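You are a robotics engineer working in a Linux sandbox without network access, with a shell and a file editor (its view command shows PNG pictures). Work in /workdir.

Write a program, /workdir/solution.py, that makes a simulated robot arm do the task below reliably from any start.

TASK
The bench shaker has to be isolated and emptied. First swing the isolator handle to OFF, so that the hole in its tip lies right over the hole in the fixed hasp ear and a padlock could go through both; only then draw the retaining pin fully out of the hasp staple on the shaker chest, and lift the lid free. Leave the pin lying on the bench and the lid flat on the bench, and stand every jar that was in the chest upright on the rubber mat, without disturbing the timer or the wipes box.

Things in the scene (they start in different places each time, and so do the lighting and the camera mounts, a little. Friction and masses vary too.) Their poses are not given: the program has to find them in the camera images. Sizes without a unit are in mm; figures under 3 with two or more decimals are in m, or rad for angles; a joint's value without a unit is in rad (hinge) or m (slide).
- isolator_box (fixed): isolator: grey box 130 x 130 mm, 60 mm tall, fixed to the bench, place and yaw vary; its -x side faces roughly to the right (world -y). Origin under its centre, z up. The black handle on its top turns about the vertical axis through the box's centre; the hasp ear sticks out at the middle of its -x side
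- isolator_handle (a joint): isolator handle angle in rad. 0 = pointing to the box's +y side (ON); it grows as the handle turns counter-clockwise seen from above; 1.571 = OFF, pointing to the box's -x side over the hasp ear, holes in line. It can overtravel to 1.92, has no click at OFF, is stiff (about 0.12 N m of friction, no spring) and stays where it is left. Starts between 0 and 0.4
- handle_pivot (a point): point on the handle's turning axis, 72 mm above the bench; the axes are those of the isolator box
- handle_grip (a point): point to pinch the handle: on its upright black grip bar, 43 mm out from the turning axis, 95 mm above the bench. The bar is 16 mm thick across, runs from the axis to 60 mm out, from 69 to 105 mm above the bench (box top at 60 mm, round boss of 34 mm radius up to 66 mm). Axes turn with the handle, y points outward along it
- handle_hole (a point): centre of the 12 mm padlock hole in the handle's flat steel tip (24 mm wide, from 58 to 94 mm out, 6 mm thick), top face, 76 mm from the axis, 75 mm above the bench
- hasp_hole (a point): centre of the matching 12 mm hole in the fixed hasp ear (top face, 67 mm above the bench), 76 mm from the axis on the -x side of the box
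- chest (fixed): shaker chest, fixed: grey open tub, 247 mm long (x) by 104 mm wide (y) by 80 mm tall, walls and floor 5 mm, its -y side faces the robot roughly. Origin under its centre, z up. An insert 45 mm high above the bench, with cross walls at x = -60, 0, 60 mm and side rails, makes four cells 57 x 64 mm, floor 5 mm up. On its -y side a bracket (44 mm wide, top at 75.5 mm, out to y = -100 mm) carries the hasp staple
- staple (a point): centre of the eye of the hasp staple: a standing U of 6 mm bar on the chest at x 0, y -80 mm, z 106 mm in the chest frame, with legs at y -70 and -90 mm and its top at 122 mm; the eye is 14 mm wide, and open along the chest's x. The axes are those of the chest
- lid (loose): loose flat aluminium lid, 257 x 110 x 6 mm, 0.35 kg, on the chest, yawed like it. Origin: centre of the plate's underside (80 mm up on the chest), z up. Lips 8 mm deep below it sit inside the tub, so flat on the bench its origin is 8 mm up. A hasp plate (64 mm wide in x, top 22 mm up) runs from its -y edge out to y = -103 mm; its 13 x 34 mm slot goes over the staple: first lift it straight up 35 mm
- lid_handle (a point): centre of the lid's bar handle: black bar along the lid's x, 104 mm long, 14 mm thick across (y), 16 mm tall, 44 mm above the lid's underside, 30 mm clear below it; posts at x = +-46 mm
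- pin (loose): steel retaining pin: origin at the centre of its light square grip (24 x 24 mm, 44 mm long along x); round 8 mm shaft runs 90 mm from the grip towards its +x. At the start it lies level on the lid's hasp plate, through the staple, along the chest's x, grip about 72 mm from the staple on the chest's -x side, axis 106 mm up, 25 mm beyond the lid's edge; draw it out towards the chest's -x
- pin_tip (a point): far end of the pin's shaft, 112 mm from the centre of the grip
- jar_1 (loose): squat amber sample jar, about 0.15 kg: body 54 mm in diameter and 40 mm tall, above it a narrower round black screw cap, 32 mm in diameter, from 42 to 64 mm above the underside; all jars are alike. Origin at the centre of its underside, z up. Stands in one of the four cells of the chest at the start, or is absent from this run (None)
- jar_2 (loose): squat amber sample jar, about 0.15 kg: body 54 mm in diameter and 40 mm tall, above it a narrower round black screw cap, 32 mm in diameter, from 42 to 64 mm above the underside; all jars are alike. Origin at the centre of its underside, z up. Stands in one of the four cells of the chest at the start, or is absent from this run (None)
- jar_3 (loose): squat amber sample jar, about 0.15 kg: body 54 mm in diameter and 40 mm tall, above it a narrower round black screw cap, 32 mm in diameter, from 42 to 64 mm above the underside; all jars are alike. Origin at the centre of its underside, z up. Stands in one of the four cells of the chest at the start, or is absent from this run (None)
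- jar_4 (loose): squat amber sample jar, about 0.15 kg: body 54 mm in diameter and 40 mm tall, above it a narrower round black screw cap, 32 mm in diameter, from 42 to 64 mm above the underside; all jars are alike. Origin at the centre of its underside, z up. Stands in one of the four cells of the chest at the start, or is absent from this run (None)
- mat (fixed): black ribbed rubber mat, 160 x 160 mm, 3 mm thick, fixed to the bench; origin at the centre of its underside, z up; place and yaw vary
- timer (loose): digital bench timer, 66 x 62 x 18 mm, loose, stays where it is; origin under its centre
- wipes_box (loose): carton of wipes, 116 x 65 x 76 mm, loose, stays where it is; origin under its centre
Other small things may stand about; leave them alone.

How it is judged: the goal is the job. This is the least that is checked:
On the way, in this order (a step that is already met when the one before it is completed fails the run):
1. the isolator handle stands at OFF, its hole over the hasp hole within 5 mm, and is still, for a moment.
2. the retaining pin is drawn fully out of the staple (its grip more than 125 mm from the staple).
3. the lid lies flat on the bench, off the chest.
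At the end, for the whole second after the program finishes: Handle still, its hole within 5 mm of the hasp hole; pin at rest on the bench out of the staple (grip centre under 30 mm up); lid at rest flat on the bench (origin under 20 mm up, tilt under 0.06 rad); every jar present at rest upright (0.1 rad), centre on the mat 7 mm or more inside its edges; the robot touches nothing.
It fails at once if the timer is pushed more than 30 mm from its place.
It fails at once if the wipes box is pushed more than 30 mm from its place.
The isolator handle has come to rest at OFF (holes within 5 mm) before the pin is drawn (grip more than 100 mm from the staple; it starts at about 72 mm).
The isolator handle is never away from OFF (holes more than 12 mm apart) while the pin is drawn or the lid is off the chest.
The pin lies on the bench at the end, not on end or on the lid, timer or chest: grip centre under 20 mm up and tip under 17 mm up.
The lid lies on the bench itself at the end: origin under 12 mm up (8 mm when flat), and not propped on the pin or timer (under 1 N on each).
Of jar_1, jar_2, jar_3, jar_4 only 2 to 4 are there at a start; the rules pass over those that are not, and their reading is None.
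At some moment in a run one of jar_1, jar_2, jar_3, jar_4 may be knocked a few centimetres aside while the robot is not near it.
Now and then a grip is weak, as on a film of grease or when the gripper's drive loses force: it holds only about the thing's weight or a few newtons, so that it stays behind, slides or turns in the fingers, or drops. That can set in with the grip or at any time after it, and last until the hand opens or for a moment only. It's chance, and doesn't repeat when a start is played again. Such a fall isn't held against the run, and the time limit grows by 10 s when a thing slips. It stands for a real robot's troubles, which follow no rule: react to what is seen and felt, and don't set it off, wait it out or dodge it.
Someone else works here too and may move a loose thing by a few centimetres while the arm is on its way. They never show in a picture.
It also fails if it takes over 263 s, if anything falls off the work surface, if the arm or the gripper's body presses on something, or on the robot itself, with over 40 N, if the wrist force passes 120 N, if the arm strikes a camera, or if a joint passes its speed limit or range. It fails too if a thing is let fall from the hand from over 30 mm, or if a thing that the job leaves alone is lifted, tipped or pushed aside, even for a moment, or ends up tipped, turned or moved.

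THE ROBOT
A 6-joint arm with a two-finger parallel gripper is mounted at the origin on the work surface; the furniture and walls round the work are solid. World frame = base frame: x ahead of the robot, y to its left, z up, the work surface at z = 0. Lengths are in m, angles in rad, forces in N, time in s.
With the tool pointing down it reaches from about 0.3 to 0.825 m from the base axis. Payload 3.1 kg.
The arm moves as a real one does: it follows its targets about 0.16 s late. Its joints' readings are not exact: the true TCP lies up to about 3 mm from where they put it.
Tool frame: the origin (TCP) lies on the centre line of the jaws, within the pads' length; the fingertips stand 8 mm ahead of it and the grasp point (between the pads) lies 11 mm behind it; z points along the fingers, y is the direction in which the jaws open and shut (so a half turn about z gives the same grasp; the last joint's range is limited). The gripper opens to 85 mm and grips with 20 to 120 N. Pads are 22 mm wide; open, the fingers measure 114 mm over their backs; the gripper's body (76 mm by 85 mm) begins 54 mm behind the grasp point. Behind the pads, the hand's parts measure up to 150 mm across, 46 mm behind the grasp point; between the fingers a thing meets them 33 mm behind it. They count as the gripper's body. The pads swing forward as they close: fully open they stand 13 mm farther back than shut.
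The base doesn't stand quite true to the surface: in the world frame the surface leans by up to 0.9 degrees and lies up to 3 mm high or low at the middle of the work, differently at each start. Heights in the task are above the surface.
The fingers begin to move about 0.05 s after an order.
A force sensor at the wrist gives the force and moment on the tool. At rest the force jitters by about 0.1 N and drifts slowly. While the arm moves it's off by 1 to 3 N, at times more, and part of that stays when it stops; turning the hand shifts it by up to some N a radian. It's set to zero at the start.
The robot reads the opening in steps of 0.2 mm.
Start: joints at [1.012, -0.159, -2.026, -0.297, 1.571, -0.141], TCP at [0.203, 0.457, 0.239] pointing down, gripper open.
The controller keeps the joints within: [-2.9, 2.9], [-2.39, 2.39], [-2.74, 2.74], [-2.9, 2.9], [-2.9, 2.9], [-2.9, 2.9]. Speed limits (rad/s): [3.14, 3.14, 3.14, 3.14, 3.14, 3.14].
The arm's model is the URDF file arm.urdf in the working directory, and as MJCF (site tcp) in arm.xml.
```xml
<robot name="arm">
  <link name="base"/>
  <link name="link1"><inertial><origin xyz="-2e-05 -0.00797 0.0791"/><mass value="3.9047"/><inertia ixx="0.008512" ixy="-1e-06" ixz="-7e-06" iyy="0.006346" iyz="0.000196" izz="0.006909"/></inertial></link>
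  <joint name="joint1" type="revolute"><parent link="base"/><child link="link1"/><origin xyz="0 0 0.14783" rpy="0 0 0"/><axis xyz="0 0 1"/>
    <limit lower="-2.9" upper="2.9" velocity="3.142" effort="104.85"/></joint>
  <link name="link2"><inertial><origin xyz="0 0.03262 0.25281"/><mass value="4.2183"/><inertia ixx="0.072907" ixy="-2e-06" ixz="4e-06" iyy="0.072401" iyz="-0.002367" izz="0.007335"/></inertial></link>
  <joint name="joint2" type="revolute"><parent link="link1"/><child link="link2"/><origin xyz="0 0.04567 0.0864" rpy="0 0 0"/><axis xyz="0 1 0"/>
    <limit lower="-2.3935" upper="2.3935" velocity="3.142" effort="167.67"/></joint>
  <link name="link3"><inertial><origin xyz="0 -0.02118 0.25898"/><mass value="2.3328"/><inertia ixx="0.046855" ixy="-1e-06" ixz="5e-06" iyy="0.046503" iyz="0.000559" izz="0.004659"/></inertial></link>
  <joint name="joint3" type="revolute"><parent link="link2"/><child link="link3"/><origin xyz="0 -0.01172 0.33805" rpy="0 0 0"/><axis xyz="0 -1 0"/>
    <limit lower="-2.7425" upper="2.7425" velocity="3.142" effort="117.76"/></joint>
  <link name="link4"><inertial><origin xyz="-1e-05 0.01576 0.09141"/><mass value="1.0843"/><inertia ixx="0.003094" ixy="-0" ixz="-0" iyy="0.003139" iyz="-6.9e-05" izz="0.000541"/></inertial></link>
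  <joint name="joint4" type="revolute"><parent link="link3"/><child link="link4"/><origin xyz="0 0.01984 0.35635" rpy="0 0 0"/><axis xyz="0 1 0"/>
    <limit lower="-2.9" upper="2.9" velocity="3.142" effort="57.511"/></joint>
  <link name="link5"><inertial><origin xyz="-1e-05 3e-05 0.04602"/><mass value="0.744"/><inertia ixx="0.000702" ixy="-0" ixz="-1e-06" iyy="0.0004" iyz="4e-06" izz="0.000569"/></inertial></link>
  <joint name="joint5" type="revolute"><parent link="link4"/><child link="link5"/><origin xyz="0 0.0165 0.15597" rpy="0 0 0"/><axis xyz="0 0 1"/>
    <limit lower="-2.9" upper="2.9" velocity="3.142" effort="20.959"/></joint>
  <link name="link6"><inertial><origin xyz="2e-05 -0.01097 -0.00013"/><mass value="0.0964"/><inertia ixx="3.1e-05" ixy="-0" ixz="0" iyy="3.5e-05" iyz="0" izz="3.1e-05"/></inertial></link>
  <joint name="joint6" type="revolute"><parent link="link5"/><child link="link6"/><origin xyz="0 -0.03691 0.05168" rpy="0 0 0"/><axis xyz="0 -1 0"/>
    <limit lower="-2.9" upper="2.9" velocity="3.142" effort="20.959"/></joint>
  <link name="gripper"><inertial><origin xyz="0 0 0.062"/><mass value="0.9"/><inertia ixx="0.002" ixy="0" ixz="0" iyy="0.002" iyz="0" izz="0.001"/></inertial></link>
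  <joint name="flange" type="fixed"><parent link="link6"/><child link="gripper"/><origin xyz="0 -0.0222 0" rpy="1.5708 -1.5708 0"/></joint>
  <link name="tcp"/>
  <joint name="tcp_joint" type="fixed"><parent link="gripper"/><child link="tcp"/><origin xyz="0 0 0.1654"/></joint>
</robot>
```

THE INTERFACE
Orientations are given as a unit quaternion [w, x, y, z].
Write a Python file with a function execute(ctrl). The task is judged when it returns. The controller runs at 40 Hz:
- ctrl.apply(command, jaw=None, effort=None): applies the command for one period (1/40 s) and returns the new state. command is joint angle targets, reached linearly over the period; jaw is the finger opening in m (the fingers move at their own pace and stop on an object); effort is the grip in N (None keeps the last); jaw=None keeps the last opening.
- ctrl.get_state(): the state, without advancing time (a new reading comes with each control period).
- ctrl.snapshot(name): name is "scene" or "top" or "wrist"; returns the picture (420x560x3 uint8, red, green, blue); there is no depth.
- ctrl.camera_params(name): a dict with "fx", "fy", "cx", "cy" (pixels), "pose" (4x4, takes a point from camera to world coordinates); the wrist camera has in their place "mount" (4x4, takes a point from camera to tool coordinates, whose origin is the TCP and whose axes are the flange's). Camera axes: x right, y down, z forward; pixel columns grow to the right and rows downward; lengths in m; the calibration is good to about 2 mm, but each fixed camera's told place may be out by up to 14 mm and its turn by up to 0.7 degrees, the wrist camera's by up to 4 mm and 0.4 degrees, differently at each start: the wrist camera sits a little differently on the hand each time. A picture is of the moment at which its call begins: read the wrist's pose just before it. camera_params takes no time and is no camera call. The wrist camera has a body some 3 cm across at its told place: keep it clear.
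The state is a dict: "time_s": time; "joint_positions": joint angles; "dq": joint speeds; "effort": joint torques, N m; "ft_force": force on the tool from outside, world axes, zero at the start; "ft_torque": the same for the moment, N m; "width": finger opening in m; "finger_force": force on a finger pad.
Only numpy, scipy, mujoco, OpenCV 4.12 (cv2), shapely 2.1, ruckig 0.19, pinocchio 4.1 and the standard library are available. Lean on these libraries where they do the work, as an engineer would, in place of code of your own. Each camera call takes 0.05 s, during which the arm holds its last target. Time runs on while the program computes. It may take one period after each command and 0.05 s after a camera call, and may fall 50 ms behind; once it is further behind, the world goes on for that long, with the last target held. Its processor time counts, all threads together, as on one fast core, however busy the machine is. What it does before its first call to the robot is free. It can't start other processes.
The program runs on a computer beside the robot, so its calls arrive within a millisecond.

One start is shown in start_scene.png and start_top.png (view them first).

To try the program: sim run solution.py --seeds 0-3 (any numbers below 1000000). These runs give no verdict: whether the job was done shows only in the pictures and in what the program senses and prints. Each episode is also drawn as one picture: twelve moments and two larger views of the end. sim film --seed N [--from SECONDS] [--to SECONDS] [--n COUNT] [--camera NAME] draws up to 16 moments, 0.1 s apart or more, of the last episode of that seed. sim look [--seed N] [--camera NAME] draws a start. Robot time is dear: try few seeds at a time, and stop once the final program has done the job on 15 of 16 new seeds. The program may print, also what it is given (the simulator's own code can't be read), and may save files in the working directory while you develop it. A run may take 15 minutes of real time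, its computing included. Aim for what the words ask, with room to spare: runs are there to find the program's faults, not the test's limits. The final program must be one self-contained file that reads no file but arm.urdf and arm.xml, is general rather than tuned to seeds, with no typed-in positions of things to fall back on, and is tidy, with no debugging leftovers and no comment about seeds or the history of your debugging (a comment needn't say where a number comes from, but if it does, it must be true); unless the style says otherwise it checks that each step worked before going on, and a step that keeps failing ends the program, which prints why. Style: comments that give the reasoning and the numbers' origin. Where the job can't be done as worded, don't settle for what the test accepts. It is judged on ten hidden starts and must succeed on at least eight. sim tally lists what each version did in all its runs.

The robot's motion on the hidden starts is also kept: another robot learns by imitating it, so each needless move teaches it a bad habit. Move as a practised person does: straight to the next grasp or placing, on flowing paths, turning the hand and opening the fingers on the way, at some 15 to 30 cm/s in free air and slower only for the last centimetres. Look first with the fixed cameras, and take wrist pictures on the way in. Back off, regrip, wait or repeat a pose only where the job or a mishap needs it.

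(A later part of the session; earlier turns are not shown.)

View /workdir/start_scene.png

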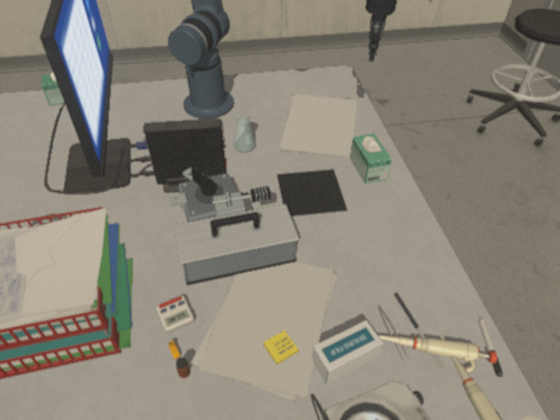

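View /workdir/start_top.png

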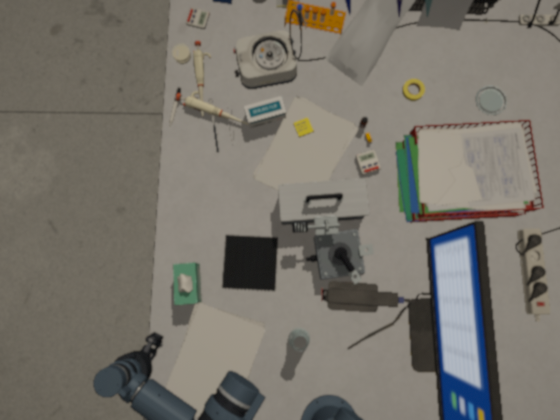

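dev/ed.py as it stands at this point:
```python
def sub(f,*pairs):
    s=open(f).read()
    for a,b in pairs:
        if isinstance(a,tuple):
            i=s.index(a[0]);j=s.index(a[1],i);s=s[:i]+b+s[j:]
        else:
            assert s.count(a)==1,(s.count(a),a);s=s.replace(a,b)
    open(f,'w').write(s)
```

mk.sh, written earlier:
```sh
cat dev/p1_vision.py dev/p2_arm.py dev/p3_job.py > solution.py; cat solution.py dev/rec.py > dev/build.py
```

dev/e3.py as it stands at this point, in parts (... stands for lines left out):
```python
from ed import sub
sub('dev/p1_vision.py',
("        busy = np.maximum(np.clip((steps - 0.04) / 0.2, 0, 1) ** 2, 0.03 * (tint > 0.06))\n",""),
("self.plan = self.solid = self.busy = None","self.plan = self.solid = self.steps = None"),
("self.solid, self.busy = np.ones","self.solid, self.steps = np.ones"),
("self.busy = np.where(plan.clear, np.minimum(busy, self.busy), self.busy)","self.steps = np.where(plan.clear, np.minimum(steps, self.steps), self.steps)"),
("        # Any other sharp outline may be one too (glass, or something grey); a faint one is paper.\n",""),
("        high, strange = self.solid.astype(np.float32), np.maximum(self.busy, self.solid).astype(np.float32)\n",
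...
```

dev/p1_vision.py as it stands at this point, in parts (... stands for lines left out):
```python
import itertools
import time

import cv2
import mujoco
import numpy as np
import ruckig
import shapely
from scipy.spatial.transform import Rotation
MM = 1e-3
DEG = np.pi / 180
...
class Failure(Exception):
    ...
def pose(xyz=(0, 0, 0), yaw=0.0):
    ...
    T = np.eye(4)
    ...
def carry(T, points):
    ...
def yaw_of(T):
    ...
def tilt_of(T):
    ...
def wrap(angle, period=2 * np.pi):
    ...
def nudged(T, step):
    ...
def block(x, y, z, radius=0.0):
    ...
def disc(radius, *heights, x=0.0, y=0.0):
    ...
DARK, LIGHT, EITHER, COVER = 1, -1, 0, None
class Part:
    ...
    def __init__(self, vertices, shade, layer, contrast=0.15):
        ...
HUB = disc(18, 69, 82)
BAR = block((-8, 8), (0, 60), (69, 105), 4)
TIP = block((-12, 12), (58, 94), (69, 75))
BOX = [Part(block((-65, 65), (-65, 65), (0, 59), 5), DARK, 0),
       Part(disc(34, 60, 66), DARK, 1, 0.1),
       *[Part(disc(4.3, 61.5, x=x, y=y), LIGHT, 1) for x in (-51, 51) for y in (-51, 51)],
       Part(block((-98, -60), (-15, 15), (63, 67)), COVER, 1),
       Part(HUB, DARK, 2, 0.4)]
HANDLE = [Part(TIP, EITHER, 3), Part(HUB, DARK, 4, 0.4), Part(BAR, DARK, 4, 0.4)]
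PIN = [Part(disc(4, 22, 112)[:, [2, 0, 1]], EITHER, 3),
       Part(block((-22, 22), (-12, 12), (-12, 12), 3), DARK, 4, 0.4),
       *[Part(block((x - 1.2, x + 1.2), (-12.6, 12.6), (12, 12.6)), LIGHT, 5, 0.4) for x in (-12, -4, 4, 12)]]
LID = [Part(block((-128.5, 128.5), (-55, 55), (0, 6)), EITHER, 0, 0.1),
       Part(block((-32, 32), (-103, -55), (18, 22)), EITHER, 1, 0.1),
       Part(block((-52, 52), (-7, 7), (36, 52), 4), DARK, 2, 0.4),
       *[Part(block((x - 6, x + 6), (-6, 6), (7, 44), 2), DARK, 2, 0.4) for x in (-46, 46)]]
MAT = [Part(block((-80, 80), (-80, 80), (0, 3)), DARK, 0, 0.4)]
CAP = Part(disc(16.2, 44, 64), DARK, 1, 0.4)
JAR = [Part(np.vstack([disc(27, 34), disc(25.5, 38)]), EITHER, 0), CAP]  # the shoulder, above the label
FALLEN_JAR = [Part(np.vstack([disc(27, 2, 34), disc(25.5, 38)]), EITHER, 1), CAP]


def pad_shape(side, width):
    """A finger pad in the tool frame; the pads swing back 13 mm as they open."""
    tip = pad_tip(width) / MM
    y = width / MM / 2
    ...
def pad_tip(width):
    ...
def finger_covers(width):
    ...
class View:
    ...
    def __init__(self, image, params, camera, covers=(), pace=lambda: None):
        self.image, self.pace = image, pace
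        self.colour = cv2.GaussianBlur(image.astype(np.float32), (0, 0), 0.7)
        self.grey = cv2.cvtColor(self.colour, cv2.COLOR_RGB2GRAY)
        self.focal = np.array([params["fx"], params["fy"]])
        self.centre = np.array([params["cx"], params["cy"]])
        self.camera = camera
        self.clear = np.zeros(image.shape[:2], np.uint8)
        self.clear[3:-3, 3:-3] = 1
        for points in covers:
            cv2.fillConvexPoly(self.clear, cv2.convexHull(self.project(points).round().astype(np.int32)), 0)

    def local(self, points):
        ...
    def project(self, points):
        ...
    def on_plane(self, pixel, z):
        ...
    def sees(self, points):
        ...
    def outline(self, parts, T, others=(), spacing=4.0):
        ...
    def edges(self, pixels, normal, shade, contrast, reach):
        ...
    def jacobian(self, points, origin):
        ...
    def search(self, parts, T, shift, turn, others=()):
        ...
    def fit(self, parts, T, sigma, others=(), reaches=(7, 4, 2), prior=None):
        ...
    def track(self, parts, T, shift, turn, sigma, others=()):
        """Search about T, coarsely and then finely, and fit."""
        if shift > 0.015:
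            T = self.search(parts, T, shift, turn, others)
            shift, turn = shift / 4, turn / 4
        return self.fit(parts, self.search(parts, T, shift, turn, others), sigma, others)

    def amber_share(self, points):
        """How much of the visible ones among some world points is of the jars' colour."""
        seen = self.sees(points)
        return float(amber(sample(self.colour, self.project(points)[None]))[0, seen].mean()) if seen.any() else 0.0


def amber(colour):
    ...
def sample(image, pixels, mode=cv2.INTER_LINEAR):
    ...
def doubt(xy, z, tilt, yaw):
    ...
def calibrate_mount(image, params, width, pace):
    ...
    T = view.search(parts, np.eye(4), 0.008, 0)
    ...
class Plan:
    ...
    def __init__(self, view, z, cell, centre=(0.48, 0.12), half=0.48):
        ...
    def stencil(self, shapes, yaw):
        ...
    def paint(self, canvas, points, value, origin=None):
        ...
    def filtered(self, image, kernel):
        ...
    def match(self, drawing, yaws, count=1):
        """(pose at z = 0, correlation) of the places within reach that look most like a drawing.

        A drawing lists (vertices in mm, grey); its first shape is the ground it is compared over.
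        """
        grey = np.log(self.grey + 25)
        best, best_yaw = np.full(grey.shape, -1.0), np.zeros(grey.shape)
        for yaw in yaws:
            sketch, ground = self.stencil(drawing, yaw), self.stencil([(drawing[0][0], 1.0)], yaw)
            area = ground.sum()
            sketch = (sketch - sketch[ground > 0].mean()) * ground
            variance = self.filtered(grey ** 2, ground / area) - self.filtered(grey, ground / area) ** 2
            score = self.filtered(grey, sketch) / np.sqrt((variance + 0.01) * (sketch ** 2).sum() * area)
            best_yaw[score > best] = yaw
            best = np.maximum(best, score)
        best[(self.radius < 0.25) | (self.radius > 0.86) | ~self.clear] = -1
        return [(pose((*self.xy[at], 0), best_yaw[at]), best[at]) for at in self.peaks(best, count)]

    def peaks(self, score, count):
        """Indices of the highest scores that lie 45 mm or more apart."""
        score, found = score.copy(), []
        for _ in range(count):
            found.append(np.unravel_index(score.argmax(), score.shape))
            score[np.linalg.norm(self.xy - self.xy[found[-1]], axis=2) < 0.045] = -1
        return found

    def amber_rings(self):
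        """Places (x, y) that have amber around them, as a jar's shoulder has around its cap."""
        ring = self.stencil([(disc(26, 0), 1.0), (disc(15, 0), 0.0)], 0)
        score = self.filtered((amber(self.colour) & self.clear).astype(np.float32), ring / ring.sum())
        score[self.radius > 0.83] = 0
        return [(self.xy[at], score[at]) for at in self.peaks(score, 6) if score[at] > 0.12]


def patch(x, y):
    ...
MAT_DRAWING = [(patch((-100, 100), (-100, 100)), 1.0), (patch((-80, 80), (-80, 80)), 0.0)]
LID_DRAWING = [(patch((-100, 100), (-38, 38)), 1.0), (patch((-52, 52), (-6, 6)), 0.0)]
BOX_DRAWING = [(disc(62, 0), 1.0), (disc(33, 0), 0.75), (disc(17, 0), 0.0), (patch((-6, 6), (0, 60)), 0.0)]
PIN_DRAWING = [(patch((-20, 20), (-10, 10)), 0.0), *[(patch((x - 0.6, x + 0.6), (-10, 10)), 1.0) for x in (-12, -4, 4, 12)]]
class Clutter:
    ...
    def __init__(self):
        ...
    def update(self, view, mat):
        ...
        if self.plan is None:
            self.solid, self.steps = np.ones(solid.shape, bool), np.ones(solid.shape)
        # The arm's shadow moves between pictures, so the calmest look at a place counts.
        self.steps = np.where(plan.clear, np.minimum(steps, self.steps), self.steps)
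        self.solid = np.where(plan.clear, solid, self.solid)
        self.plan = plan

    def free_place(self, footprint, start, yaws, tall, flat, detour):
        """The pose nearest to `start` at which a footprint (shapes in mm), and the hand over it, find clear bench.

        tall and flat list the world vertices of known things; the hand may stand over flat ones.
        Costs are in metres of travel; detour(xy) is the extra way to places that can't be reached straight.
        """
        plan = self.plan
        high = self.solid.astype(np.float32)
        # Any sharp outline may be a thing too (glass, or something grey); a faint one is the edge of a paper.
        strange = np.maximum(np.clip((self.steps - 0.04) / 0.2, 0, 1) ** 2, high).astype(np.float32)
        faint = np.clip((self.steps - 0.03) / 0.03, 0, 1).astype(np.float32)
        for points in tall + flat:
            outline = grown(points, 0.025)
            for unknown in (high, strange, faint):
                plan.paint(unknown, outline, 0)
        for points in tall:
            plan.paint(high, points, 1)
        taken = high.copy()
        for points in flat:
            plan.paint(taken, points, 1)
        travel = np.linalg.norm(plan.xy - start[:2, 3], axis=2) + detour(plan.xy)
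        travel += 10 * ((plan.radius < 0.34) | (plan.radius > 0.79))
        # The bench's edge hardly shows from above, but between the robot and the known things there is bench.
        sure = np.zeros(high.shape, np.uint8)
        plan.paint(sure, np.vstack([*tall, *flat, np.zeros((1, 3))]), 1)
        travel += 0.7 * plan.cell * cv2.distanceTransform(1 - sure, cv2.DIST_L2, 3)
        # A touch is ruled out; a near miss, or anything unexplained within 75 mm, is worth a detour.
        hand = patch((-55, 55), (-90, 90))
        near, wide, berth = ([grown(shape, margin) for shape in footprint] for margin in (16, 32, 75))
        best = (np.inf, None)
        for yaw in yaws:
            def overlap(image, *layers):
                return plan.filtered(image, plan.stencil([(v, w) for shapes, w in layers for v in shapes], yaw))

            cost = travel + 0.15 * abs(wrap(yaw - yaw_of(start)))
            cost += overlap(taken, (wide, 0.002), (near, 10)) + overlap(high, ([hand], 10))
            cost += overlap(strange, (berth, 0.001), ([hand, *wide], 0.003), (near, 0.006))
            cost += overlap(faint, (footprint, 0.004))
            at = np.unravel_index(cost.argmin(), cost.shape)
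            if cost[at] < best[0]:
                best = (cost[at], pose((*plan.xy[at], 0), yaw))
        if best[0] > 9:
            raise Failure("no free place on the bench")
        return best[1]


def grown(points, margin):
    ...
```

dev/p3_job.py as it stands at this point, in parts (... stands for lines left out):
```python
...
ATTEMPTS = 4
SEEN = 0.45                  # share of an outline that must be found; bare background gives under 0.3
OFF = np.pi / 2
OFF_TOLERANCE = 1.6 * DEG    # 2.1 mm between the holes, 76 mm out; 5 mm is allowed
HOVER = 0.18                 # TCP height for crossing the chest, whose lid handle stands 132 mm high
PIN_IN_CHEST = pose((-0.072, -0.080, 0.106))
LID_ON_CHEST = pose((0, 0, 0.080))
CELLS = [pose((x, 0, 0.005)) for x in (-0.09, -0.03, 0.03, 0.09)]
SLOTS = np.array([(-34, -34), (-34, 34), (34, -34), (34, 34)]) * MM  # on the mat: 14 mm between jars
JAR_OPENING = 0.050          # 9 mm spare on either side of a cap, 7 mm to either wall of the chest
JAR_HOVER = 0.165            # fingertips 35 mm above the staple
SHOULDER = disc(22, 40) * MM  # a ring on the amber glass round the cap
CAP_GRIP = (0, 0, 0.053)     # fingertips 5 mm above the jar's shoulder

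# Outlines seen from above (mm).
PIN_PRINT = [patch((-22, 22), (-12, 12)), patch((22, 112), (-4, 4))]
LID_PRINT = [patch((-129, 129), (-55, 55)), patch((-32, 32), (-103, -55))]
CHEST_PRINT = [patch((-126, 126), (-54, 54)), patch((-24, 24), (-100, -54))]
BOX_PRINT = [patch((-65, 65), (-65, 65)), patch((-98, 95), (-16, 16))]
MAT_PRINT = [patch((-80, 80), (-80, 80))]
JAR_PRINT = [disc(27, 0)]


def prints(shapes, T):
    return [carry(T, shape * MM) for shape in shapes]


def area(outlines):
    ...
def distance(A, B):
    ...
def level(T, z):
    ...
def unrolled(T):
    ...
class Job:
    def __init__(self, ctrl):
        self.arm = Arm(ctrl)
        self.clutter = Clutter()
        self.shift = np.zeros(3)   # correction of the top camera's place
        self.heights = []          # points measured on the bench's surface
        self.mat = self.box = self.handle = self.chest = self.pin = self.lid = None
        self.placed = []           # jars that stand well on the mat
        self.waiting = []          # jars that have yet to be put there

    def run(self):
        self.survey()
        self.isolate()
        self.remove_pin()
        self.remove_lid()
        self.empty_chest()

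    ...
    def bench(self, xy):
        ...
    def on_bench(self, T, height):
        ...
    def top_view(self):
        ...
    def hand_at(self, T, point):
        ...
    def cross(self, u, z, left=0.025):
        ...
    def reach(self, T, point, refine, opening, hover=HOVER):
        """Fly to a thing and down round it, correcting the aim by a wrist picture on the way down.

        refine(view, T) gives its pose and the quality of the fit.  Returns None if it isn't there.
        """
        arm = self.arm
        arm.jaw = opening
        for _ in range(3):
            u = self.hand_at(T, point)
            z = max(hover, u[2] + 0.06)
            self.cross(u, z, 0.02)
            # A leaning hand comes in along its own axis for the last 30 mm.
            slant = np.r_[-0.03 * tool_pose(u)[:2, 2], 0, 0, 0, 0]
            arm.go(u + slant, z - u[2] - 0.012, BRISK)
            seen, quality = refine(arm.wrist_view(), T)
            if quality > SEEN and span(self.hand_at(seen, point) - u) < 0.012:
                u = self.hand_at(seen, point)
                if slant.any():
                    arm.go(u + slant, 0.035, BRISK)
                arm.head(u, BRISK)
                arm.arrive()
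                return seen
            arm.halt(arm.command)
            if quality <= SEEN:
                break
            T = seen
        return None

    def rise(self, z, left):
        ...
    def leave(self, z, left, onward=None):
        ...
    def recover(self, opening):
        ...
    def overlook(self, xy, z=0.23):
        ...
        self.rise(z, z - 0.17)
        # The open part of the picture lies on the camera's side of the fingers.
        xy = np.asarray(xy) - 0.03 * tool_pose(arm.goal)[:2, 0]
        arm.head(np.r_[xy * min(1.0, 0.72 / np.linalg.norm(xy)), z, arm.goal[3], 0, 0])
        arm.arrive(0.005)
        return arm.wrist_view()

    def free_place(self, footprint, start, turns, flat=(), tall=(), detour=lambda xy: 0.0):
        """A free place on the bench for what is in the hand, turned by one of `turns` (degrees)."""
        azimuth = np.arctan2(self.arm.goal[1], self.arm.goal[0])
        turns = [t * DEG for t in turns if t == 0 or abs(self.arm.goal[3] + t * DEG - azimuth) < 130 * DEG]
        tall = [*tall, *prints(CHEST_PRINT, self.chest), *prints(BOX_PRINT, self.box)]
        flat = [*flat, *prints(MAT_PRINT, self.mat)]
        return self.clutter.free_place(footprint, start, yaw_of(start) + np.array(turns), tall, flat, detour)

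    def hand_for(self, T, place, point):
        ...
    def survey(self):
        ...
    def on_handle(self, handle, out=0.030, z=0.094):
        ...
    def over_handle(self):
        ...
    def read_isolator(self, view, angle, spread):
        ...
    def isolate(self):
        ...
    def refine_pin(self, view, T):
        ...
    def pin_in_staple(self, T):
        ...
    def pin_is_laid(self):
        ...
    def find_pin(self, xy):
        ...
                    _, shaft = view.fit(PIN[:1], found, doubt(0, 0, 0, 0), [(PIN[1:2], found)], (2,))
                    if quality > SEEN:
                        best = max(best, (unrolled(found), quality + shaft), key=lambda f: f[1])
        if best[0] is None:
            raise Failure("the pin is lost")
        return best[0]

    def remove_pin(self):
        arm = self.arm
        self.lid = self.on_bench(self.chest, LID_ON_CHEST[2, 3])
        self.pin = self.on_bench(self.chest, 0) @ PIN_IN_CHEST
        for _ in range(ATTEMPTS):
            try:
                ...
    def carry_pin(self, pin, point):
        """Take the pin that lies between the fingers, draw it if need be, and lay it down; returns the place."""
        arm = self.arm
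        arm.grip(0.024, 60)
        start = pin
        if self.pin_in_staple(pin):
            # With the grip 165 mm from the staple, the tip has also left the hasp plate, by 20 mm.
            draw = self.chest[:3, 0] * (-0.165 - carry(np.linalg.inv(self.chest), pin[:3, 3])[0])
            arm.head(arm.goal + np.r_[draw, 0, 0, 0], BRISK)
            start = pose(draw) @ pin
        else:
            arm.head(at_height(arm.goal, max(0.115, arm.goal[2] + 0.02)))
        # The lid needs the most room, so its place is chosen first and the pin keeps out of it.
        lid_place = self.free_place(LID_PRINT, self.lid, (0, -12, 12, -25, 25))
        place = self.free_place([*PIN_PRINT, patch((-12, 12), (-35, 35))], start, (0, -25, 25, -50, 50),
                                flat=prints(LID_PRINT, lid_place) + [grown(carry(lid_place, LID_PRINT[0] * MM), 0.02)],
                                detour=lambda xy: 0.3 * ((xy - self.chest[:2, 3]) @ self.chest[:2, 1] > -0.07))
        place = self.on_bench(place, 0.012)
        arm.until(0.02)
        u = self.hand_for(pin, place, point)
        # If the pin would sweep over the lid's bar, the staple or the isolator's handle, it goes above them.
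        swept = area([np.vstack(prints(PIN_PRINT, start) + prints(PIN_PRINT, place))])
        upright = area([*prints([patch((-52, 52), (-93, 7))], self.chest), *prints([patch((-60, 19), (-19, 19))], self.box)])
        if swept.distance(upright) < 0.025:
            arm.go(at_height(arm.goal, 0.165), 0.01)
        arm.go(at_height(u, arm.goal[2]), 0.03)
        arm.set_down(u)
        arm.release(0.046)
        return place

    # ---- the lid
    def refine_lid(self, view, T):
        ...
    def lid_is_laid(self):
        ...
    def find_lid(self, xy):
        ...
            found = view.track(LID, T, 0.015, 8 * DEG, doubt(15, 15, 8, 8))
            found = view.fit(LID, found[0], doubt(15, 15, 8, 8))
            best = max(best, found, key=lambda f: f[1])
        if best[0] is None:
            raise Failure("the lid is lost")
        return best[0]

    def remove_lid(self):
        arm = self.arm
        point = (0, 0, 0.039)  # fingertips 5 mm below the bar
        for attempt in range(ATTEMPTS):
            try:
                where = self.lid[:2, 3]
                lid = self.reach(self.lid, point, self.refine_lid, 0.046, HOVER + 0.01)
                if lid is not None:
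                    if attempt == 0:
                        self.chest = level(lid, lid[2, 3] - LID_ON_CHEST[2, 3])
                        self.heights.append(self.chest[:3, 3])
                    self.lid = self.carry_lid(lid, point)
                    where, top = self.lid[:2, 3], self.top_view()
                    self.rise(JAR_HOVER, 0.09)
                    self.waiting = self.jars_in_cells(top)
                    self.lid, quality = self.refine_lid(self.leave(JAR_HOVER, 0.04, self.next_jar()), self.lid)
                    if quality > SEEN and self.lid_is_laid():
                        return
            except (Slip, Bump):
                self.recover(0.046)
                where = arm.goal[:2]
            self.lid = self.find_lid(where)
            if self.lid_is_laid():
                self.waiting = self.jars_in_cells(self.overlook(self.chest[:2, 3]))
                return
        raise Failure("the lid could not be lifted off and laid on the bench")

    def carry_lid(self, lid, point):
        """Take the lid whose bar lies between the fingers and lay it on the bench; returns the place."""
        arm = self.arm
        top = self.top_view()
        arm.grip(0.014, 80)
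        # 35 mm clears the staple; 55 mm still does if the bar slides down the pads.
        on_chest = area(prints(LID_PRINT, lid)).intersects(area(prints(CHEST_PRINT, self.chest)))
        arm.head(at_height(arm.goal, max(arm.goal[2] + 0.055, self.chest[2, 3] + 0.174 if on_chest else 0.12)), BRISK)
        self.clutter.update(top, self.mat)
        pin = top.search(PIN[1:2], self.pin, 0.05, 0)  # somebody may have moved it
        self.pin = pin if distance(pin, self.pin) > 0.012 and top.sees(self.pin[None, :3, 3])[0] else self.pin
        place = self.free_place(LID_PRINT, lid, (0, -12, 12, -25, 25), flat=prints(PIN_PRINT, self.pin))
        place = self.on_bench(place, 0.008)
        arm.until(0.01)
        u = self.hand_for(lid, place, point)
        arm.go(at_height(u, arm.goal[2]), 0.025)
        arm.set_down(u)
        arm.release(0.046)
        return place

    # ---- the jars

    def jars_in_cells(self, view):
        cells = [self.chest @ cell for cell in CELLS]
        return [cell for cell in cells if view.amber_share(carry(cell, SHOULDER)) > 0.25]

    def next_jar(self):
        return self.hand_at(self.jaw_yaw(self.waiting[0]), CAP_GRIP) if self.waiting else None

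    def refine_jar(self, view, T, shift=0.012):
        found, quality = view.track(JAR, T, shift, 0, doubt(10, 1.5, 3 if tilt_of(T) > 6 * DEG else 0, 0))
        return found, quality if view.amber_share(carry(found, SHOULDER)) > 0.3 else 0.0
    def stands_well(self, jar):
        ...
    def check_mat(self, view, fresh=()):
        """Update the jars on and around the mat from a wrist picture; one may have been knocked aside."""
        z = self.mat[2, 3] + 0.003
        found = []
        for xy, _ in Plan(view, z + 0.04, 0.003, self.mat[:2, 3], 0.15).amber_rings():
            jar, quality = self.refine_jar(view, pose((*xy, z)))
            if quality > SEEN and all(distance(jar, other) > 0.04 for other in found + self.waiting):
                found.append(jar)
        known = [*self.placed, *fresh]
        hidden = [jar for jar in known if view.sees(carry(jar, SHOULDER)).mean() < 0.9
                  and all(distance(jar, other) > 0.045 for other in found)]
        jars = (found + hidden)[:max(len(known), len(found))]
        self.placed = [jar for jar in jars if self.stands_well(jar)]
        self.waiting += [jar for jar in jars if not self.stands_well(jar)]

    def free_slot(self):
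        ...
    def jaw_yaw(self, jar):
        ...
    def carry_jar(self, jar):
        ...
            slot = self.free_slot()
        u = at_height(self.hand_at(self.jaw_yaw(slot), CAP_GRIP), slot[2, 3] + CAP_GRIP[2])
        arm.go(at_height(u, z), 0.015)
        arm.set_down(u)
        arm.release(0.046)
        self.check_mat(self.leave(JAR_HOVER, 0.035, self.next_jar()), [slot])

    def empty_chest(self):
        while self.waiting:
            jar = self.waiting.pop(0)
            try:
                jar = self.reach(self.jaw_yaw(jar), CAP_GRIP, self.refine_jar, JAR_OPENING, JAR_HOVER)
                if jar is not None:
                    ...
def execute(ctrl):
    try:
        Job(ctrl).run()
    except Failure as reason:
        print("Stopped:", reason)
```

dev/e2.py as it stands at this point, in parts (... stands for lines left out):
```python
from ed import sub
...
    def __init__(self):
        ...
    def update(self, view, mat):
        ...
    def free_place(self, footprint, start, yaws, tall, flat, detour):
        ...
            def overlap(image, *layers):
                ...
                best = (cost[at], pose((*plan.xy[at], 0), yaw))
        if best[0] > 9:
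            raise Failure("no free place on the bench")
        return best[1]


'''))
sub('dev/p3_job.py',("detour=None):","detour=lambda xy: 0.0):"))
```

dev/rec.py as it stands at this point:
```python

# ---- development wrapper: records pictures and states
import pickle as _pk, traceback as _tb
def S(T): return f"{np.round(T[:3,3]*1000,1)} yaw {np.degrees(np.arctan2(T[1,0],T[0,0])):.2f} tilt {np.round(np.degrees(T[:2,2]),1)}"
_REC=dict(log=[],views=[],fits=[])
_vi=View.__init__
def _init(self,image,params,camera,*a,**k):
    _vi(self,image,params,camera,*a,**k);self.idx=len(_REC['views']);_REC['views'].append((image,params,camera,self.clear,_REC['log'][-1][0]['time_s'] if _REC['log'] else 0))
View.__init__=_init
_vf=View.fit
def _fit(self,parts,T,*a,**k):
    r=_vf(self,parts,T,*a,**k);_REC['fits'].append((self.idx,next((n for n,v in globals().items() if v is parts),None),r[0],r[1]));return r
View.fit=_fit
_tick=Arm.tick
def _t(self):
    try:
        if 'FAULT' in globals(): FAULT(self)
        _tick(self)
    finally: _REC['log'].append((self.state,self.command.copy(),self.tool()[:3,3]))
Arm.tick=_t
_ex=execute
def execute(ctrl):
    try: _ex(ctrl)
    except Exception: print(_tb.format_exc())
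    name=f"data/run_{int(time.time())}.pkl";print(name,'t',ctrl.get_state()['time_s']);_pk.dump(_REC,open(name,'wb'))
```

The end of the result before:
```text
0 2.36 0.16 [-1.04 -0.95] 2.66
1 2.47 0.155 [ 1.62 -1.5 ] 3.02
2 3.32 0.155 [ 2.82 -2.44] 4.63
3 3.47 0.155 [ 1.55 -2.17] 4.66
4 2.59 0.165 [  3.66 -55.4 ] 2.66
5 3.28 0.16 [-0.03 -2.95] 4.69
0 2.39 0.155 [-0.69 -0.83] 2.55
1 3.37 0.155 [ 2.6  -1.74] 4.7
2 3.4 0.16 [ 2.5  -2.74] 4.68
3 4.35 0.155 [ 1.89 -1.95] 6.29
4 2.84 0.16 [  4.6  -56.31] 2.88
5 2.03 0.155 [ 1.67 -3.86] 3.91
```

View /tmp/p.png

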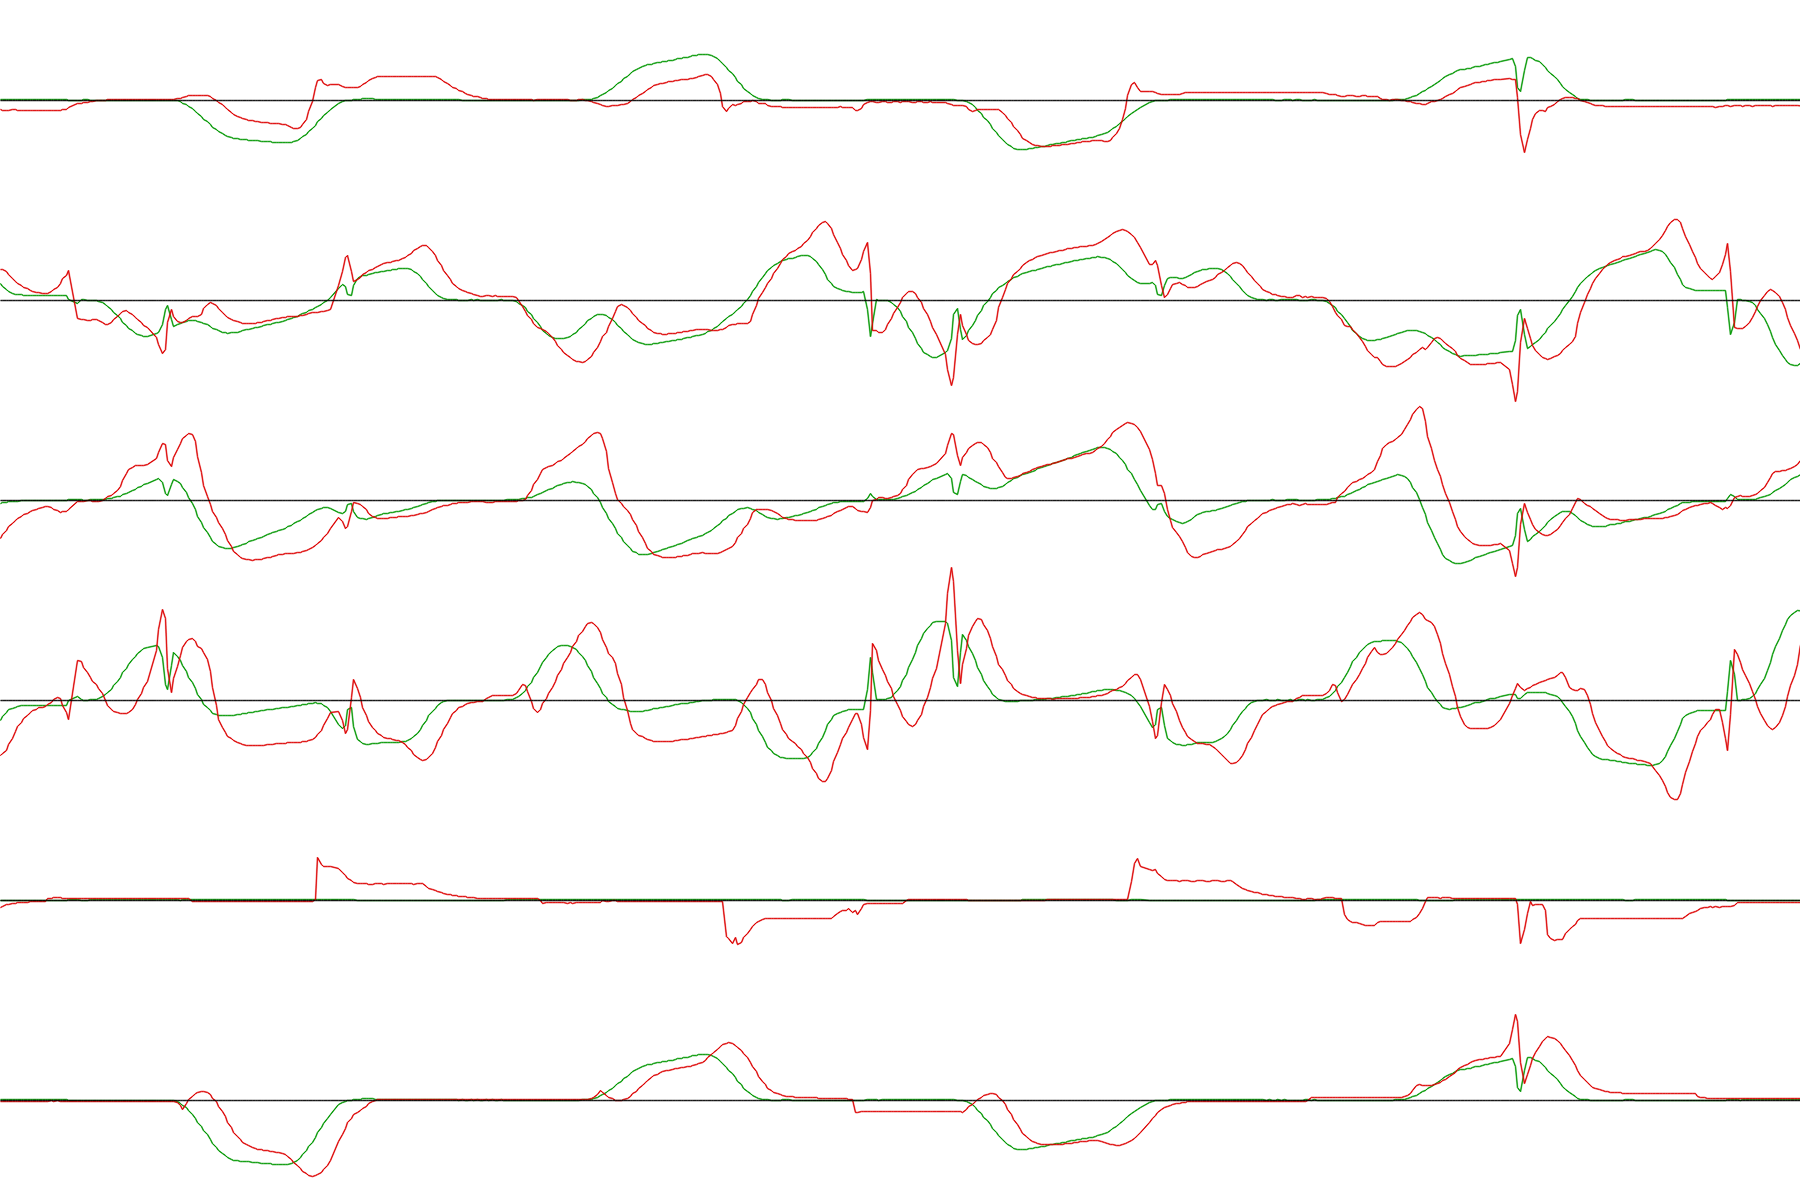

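```bash
cd /workdir; cat > dev/e4.py <<'E'
from ed import sub
sub('dev/p1_vision.py',
(("\n    def amber_rings","\n\ndef patch"),""),
(("        return [(pose((*self.xy[at], 0), best_yaw[at]), best[at]) for at in self.peaks","\n\ndef patch"),'''        found = []
        for _ in range(count):
            at = np.unravel_index(best.argmax(), best.shape)
            found.append((pose((*self.xy[at], 0), best_yaw[at]), best[at]))
            best[np.linalg.norm(self.xy - self.xy[at], axis=2) < 0.045] = -1
        return found
'''),
('''    def amber_share(self''','''    def silhouette(self, points):
        return cv2.convexHull(self.project(points).round().astype(np.int32))

    def in_red(self):
        """The same view in red light only, in which amber glass is bright against black caps and rubber."""
        view = copy.copy(self)
        view.grey = np.ascontiguousarray(self.colour[..., 0])
        view.colour = cv2.merge([view.grey] * 3)
        return view

    def amber_blobs(self, explained):
        """Pixel centres of the amber patches, largest first, outside the hulls of some sets of world points."""
        self.pace()
        mask = (amber(self.colour) & (self.clear > 0)).astype(np.uint8)
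        for points in explained:
            cv2.fillConvexPoly(mask, self.silhouette(points), 0)
        _, _, stats, centres = cv2.connectedComponentsWithStats(mask)
        blobs = []
        for i in 1 + np.argsort(-stats[1:, cv2.CC_STAT_AREA]):
            place = self.on_plane(centres[i], 0.04)
            pixel = self.local(place)[2] / self.focal[0]
            # A jar shows some 1400 mm^2 of amber when upright, and a few hundred when on its side.
            if stats[i, cv2.CC_STAT_AREA] * pixel ** 2 > 150 * MM ** 2 and 0.25 < np.hypot(*place[:2]) < 0.82:
                blobs.append(centres[i])
        return blobs

    def amber_share(self'''),
("cv2.convexHull(self.project(points).round().astype(np.int32)), 0)","self.silhouette(points), 0)"),
("import itertools","import copy\nimport itertools"),
("def free_place(self, footprint, start, yaws, tall, flat, detour):","def free_place(self, footprint, hand, start, yaws, tall, flat, detour):"),
("        hand = patch((-55, 55), (-90, 90))\n",""),
("at which a footprint (shapes in mm), and the hand over it, find clear bench.","at which a footprint, and the hand over it (shapes in mm), find clear bench."),
)
sub('dev/p3_job.py',
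("        self.placed = []           # jars that stand well on the mat\n        self.waiting = []          # jars that have yet to be put there\n",
 "        self.jars = []             # poses of the jars that are not in the hand\n        self.jar_count = 0\n"),
("JAR_PRINT = [disc(27, 0)]","JAR_PRINT = [disc(27, 0)]\nHAND_PRINT = patch((-55, 55), (-90, 90))"),
("tall=(), detour=","tall=(), hand=HAND_PRINT, detour="),
("free_place(footprint, start, yaw_of","free_place(footprint, hand, start, yaw_of"),
("self.cross(u, z, 0.02)","self.cross(u, z, 0.03)"),
("        arm.grip(0.024, 60)\n","        arm.grip(0.024, 30)\n"),
(("        # If the pin would sweep over","        arm.set_down(u)"),'''        swept = area([np.vstack(prints(PIN_PRINT, start) + prints(PIN_PRINT, place))])
        bodies = area([*prints(CHEST_PRINT, self.chest), *prints(BOX_PRINT, self.box)])
        if not swept.intersects(bodies.buffer(0.008)):
            # Going down a slope keeps the tip near the bench, which levels a pin that has drooped.
            arm.go(raised(u, 0.025), 0.035)
        else:
            if not self.pin_in_staple(pin):
                arm.go(at_height(arm.goal, JAR_HOVER), 0.01)
            arm.go(at_height(u, arm.goal[2]), 0.03)
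'''),
("                    self.waiting = self.jars_in_cells(top)\n","                    self.jars = self.jars_in_cells(top)\n"),
("self.waiting = self.jars_in_cells(self.overlook","self.jars = self.jars_in_cells(self.overlook"),
("        arm.head(at_height(arm.goal, max(arm.goal[2] + 0.055, self.chest[2, 3] + 0.174 if on_chest else 0.12)), BRISK)\n",
 "        z = max(arm.goal[2] + 0.055, self.chest[2, 3] + (0.174 if on_chest else 0.12))\n        arm.head(np.r_[arm.goal[:2], z, arm.goal[3], 0, 0], BRISK)\n"),
(("    def next_jar(self)","\n\ndef execute"),'''    def cell_of(self, jar):
        cells = (self.chest @ cell for cell in CELLS)
        return next((cell for cell in cells if np.linalg.norm(cell[:3, 3] - jar[:3, 3]) < 0.012), None)

    def stands_well(self, jar):
        """Upright on the mat, its base overhanging by 4 mm at most."""
        x, y, z = carry(np.linalg.inv(self.mat), jar[:3, 3])
        return max(abs(x), abs(y)) < 0.057 and z < 0.012 and tilt_of(jar) < 6 * DEG

    def waiting(self):
        """The jars still to be moved, strays first, as they may be in the way."""
        return sorted((jar for jar in self.jars if not self.stands_well(jar)), key=lambda jar: self.cell_of(jar) is not None)

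    def next_jar(self):
        return next((self.hand_at(self.for_fingers(jar), CAP_GRIP) for jar in self.waiting()), None)

    def refine_jar(self, view, T, shift=0.012):
        if tilt_of(T) > 6 * DEG:
            return self.fit_tipped_jar(view, T, shift)
        found, quality = view.in_red().track(JAR, T, shift, 0, doubt(10, 1.5, 0, 0))
        return found, quality if view.amber_share(carry(found, SHOULDER)) > 0.4 else 0.0

    def fit_tipped_jar(self, view, T, shift):
        """Fit a jar at any slant; the quality also counts that the colours lie where they should."""
        middle = pose((0, 0, 0.03))
        parts = [Part(part.vertices / MM - (0, 0, 30), part.shade, part.layer, part.contrast) for part in WHOLE_JAR]
        red = view.in_red()
        found, quality = red.fit(parts, red.search(parts, T @ middle, shift, 0), doubt(15, 8, 12, 12))
        found = found @ np.linalg.inv(middle)
        glass = carry(found, disc(26, 36.5) * MM)
        facing = (glass - carry(found, (0, 0, 0.03))) @ (view.camera[:3, 3] - found[:3, 3]) > 0
        cap = view.amber_share(carry(found, disc(10, 56, 62) * MM))
        return found, quality * (0.4 + 0.6 * view.amber_share(glass[facing])) * (1 - cap)

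    def identify_jar(self, view, pixel, thorough):
        """The pose of the jar that shows amber at a pixel: upright if that fits well, else the best of all slants."""
        floor = self.bench(view.on_plane(pixel, 0.04)[:2])
        best = self.refine_jar(view, pose(view.on_plane(pixel, floor + 0.042) - (0, 0, 0.039)), 0.02)
        if best[1] > 0.6 or not thorough:
            return best
        centre = shapely.points(view.on_plane(pixel, floor + 0.06)[:2])
        raised_ground = area([*prints(CHEST_PRINT, self.chest), *prints(BOX_PRINT, self.box)]).distance(centre) < 0.02
        slants = [(0, 0)] + list(itertools.product((30, 60, 90) if raised_ground else (90,), range(0, 360, 30)))
        for height, (tilt, heading) in itertools.product((0.03, 0.065, 0.1) if raised_ground else (0.027,), slants):
            T = pose(view.on_plane(pixel, floor + height), heading * DEG)
            T = nudged(T, (0, 0, 0, *T[:3, 1] * tilt * DEG)) @ pose((0, 0, -0.033))
            best = max(best, self.fit_tipped_jar(view, T, 0.018), key=lambda found: found[1])
        found, quality = self.refine_jar(view, best[0], 0.004)
        return (found if tilt_of(found) > 6 * DEG else level(found, found[2, 3])), quality

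    def update_jars(self, view, in_hand=0, thorough=False):
        """Bring the list of jars up to date with a wrist picture: one may have been knocked aside, or dropped."""
        confirmed, assumed = [], []
        for jar in self.jars:
            if self.cell_of(jar) is not None:
                confirmed.append(jar)
            elif view.sees(carry(jar, SHOULDER)).mean() < 0.8:
                assumed.append(jar)
            else:
                found, quality = self.refine_jar(view, jar, 0.006)
                confirmed += [found] * (quality > SEEN)

        def bodies():
            return [carry(jar, disc(31, 0, 44) * MM) for jar in confirmed + assumed]

        for pixel in view.amber_blobs(bodies())[:3]:
            if any(cv2.pointPolygonTest(view.silhouette(body), tuple(pixel), False) > 0 for body in bodies()[:len(confirmed)]):
                continue
            found, quality = self.identify_jar(view, pixel, thorough)
            if quality > 0.35 and all(np.linalg.norm(found[:3, 3] - jar[:3, 3]) > 0.03 for jar in confirmed):
                confirmed.append(found)
                if assumed and len(confirmed) + len(assumed) + in_hand > self.jar_count:
                    assumed = sorted(assumed, key=lambda jar: distance(jar, found))[1:]
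        self.jars = confirmed + assumed

    def find_jars(self, xy):
        """Look for missing jars about a place, then wherever the top camera shows amber, and by the mat."""
        self.arm.jaw = 0.085  # out of the picture
        self.update_jars(self.overlook(xy), thorough=True)
        if len(self.jars) < self.jar_count:
            top = self.top_view()
            blobs = top.amber_blobs([carry(jar, disc(38, 0, 44) * MM) for jar in self.jars])
            for place in [top.on_plane(pixel, 0.04) for pixel in blobs[:2]] + [self.mat[:3, 3], self.chest[:3, 3]]:
                self.update_jars(self.overlook(place[:2]), thorough=True)
                if len(self.jars) >= self.jar_count:
                    return
            raise Failure("a jar is lost")

    def free_slot(self):
        """The place on the mat for the next jar: the farthest free slot, shifted if a jar is in the way."""
        ticks = np.arange(-54, 55, 2) * MM
        grid = np.array(list(itertools.product(ticks, ticks)))
        world = carry(self.mat, np.c_[grid, np.full(len(grid), 0.003)])
        cost = np.linalg.norm(grid[:, None] - SLOTS, axis=2).min(1) - 0.1 * np.linalg.norm(world - self.chest[:3, 3], axis=1)
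        for jar in self.jars:
            for centre in carry(jar, [(0, 0, 0.01), (0, 0, 0.04)]):
                cost += 5 * np.maximum(0.064 - np.linalg.norm(world[:, :2] - centre[:2], axis=1), 0)
        return pose(world[cost.argmin()])

    def for_fingers(self, jar):
        """The jar's frame, turned about its axis so that the fingers close along its y with room to spare."""
        if tilt_of(jar) > 15 * DEG:
            return nudged(pose(jar[:3, 3], np.arctan2(jar[1, 2], jar[0, 2])), (0, 0, 0, *lean_of(jar[:3, 2]), 0))
        if area(prints(CHEST_PRINT[:1], self.chest)).contains(shapely.points(jar[:2, 3])):
            yaw = yaw_of(self.chest)
        else:
            around = area([*prints(CHEST_PRINT, self.chest), *prints(BOX_PRINT, self.box),
                           *[carry(other, disc(18, 0) * MM) for other in self.jars if other is not jar]])
            fingers = [patch((-12, 12), (25, 40)), patch((-12, 12), (-40, -25))]
            yaw = max(self.arm.goal[3] + np.array([0, -20, 20, -45, 45, -70, 70, 90]) * DEG,
                      key=lambda y: min(area(prints(fingers, pose(jar[:3, 3], y))).distance(around), 0.006))
        return jar @ pose(yaw=yaw - yaw_of(jar))

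    def lift_jar(self, jar, target):
        """Grip the cap and lift the jar's base 20 mm over the chest's wall, or over what else is on the way."""
        arm = self.arm
        arm.grip(0.032, 50)
        way = shapely.linestrings([jar[:2, 3], target[:2, 3]])
        uprights = shapely.multipoints([carry(self.chest, (0, -0.08, 0))[:2], self.box[:2, 3]])
        z = max(self.chest[2, 3] + (0.142 if way.distance(uprights) < 0.06 else 0.1), jar[2, 3] + 0.03) + CAP_GRIP[2]
        cell = self.cell_of(jar)
        if cell is not None:
            # The arm strays a few mm as it starts to rise; mid-cell there is room for that.
            across = self.chest[:3, 1]
            arm.head(arm.goal + np.r_[across * (across @ (cell[:3, 3] - jar[:3, 3])), 0, 0, 0])
        arm.go(at_height(arm.goal, z), z - self.chest[2, 3] - CAP_GRIP[2] - 0.08 if z < 0.17 else 0.03, 0.2)
        return z

    def carry_jar(self, jar):
        """Take the jar whose cap lies between the fingers and stand it on the mat."""
        arm = self.arm
        slot = self.free_slot()
        z = self.lift_jar(jar, slot)
        arm.head(np.r_[slot[:2, 3], z, arm.goal[3], 0, 0])
        if any(self.cell_of(other) is None for other in self.jars):
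            arm.until(0.04)
            view = arm.wrist_view([disc(31, 10, 58) * MM])
            arm.head(at_height(arm.goal, self.mat[2, 3] + 0.085 + CAP_GRIP[2]), BRISK)  # still over the other caps
            self.update_jars(view, in_hand=1)
            slot = self.free_slot()
        u = self.hand_at(self.for_fingers(slot), CAP_GRIP)
        arm.head(at_height(u, arm.goal[2]))
        while span(at_height(arm.goal - arm.command, 0)) > 0.025:
            arm.tick()
        arm.set_down(u)
        arm.release(0.046)
        self.jars.append(slot)

    def stand_up(self, jar):
        """Take a jar that lies on its side by the cap, and tip it onto its base at a free place on the bench.

        With the hand leaning 30 degrees one way to take it and 35 the other way to put it down, the jar
        is let go on its rim some 25 degrees from upright; it would balance at about 48.
        """
        arm = self.arm
        heading = pose(arm.goal[:3], np.arctan2(jar[1, 2], jar[0, 2]))
        in_hand = np.linalg.inv(tool_pose(arm.goal)) @ jar
        slant = tilt_of(jar) - np.linalg.norm(arm.goal[4:])
        z = self.lift_jar(jar, self.mat) + 0.01
        place = self.free_place([disc(40, 0)], heading, range(-150, 180, 30), hand=patch((-170, 60), (-85, 85)),
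                                flat=prints(PIN_PRINT, self.pin) + prints(LID_PRINT, self.lid),
                                tall=[carry(other, disc(27, 0, 64) * MM) for other in self.jars])
        u = self.hand_for(heading, place, (0, 0, 0))
        arm.go(at_height(u, max(z, HOVER + 0.02)), 0.03, BRISK)
        u[4:] = -place[:2, 1] * min(slant, 35 * DEG)
        u[2] = self.bench(u[:2]) - carry(tool_pose(u) @ in_hand, disc(27, 0) * MM)[:, 2].min()
        arm.go(raised(u, 0.04), 0.02, BRISK)
        arm.set_down(u)
        arm.release(0.07)

    def empty_chest(self):
        arm = self.arm
        self.jar_count = len(self.jars)
        for _ in range(len(CELLS) + 2 * ATTEMPTS):
            if not self.waiting():
                # Withdraw to where the whole mat shows, and make sure of every jar and of the empty chest.
                self.update_jars(self.overlook(self.mat[:2, 3], 0.2), thorough=True)
                self.jars += [cell for cell in self.jars_in_cells(self.top_view())
                              if all(distance(cell, jar) > 0.03 for jar in self.jars)]
                if len(self.jars) < self.jar_count:
                    self.find_jars(self.mat[:2, 3])
                self.jar_count = len(self.jars)
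                if not self.waiting():
                    return
            jar = self.waiting()[0]
            self.jars = [other for other in self.jars if other is not jar]
            try:
                seen = self.reach(self.for_fingers(jar), CAP_GRIP, self.refine_grasp, JAR_OPENING, JAR_HOVER)
                if seen is not None and tilt_of(seen) < 35 * DEG:
                    self.carry_jar(seen)
                    if self.waiting():
                        self.update_jars(self.leave(JAR_HOVER, 0.035, self.next_jar()))
                    continue
                if seen is not None:
                    self.stand_up(seen)
            except (Slip, Bump):
                self.recover(JAR_OPENING)
            self.find_jars(arm.goal[:2])
        raise Failure("a jar could not be stood on the mat")

    def refine_grasp(self, view, T):
        found, quality = self.refine_jar(view, T)
        return (self.for_fingers(found) if tilt_of(T) > 6 * DEG else found), quality
'''),
("        Job(ctrl).run()\n","        job = Job(ctrl)\n        job.run()\n        print(f\"Done: isolator OFF, pin and lid on the bench, {len(job.jars)} jars on the mat.\")\n"),
)
sub('dev/p1_vision.py',("FALLEN_JAR =","WHOLE_JAR ="))
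E
python dev/e4.py
cat >> dev/rec.py <<'E'
def _wrap(cls,name,show):
    f=getattr(cls,name)
    def g(self,*a,**k):
        r=f(self,*a,**k);print(f"{_REC['log'][-1][0]['time_s']:.1f}",name,show(self,r));return r
    setattr(cls,name,g)
_wrap(Job,'recover',lambda s,r:np.round(s.arm.goal[:3],3))
_wrap(Job,'find_pin',lambda s,r:S(r));_wrap(Job,'find_lid',lambda s,r:S(r))
_wrap(Job,'find_jars',lambda s,r:[S(j) for j in s.jars]);_wrap(Job,'identify_jar',lambda s,r:(S(r[0]),round(r[1],2)))
_wrap(Job,'isolate',lambda s,r:round(wrap(yaw_of(s.handle)-yaw_of(s.box))/DEG,2))
_wrap(Job,'remove_pin',lambda s,r:S(s.pin));_wrap(Job,'remove_lid',lambda s,r:(S(s.lid),len(s.jars)))
_wrap(Job,'empty_chest',lambda s,r:[np.round(carry(np.linalg.inv(s.mat),j[:3,3])*1e3).tolist() for j in s.jars])
E
sh dev/mk.sh; sim run dev/build.py --seeds 2-5
```

```text
seed 2: ran (41.93 s, 0.05 s of it while the program computed)
  peaks (forces smoothed over 0.04 s; joint_speed as a share of its limit): {'wrist_N': 19.99, 'joint_speed': 0.45}
  printed:
    7.0 isolate 89.35
    12.8 remove_pin [319.9 204.5  11.1] yaw -71.40 tilt [ 1.3 -4.2]
    19.9 remove_lid ('[672.6 324.4   6.1] yaw -108.48 tilt [1.2 0.7]', 3)
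    40.5 empty_chest [[-31.0, 37.0, 6.0], [35.0, 36.0, 5.0], [-32.0, -33.0, 3.0]]
    Done: isolator OFF, pin and lid on the bench, 3 jars on the mat.
    data/run_1799227615.pkl t 40.575
seed 3: ran (45.99 s, 0.07 s of it while the program computed)
  peaks (forces smoothed over 0.04 s; joint_speed as a share of its limit): {'wrist_N': 17.1, 'joint_speed': 0.47}; upsets: ['jar_3 knocked at 32.2 s']
  printed:
    6.9 isolate 89.01
    12.7 remove_pin [312.9 204.5   5.3] yaw -63.91 tilt [ 1.8 -4.3]
    19.8 remove_lid ('[654.7 330.5   3. ] yaw -101.68 tilt [ 0.6 -0.4]', 2)
    37.9 identify_jar ('[390.6 364.2  -5.1] yaw -0.00 tilt [-0.  0.]', 0.89)
    37.9 find_jars ['[421.1 269.4  -2.5] yaw 0.00 tilt [-0. -0.]', '[390.6 364.2  -5.1] yaw -0.00 tilt [-0.  0.]']
    44.5 empty_chest [[-34.0, 38.0, 6.0], [36.0, 34.0, 4.0]]
    Done: isolator OFF, pin and lid on the bench, 2 jars on the mat.
    data/run_1799227608.pkl t 44.625
seed 4: ran (48.95 s)
  peaks (forces smoothed over 0.04 s; joint_speed as a share of its limit): {'wrist_N': 21.36, 'joint_speed': 0.45}
  printed:
    7.2 isolate 89.57
    13.2 remove_pin [322.  200.3  17. ] yaw -71.22 tilt [ 1.7 -3.9]
    20.4 remove_lid ('[647.9 341.9   5.9] yaw -96.27 tilt [1.5 0.4]', 4)
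    47.5 empty_chest [[-34.0, -31.0, 4.0], [-33.0, 36.0, 3.0], [34.0, 36.0, 4.0], [35.0, -31.0, 3.0]]
    Done: isolator OFF, pin and lid on the bench, 4 jars on the mat.
    data/run_1799227625.pkl t 47.65
seed 5: ran (48.93 s, 0.06 s of it while the program computed)
  peaks (forces smoothed over 0.04 s; joint_speed as a share of its limit): {'wrist_N': 27.14, 'joint_speed': 0.45}
  printed:
    7.4 isolate 89.4
    13.2 remove_pin [325.2 198.9  11.2] yaw -93.96 tilt [-0. -5.]
    20.1 remove_lid ('[642.8 346.4   4.6] yaw -93.91 tilt [1.2 0.6]', 4)
    47.5 empty_chest [[-33.0, -34.0, 4.0], [-32.0, 36.0, 4.0], [35.0, 35.0, 4.0], [35.0, -33.0, 3.0]]
    Done: isolator OFF, pin and lid on the bench, 4 jars on the mat.
    data/run_1799227620.pkl t 47.575
seed 2 drawn, picture: /workdir/pics/film_18_2.png
seed 3 drawn, picture: /workdir/pics/film_18_3.png
seed 4 drawn, picture: /workdir/pics/film_18_4.png
seed 5 drawn, picture: /workdir/pics/film_18_5.png
4 run
```

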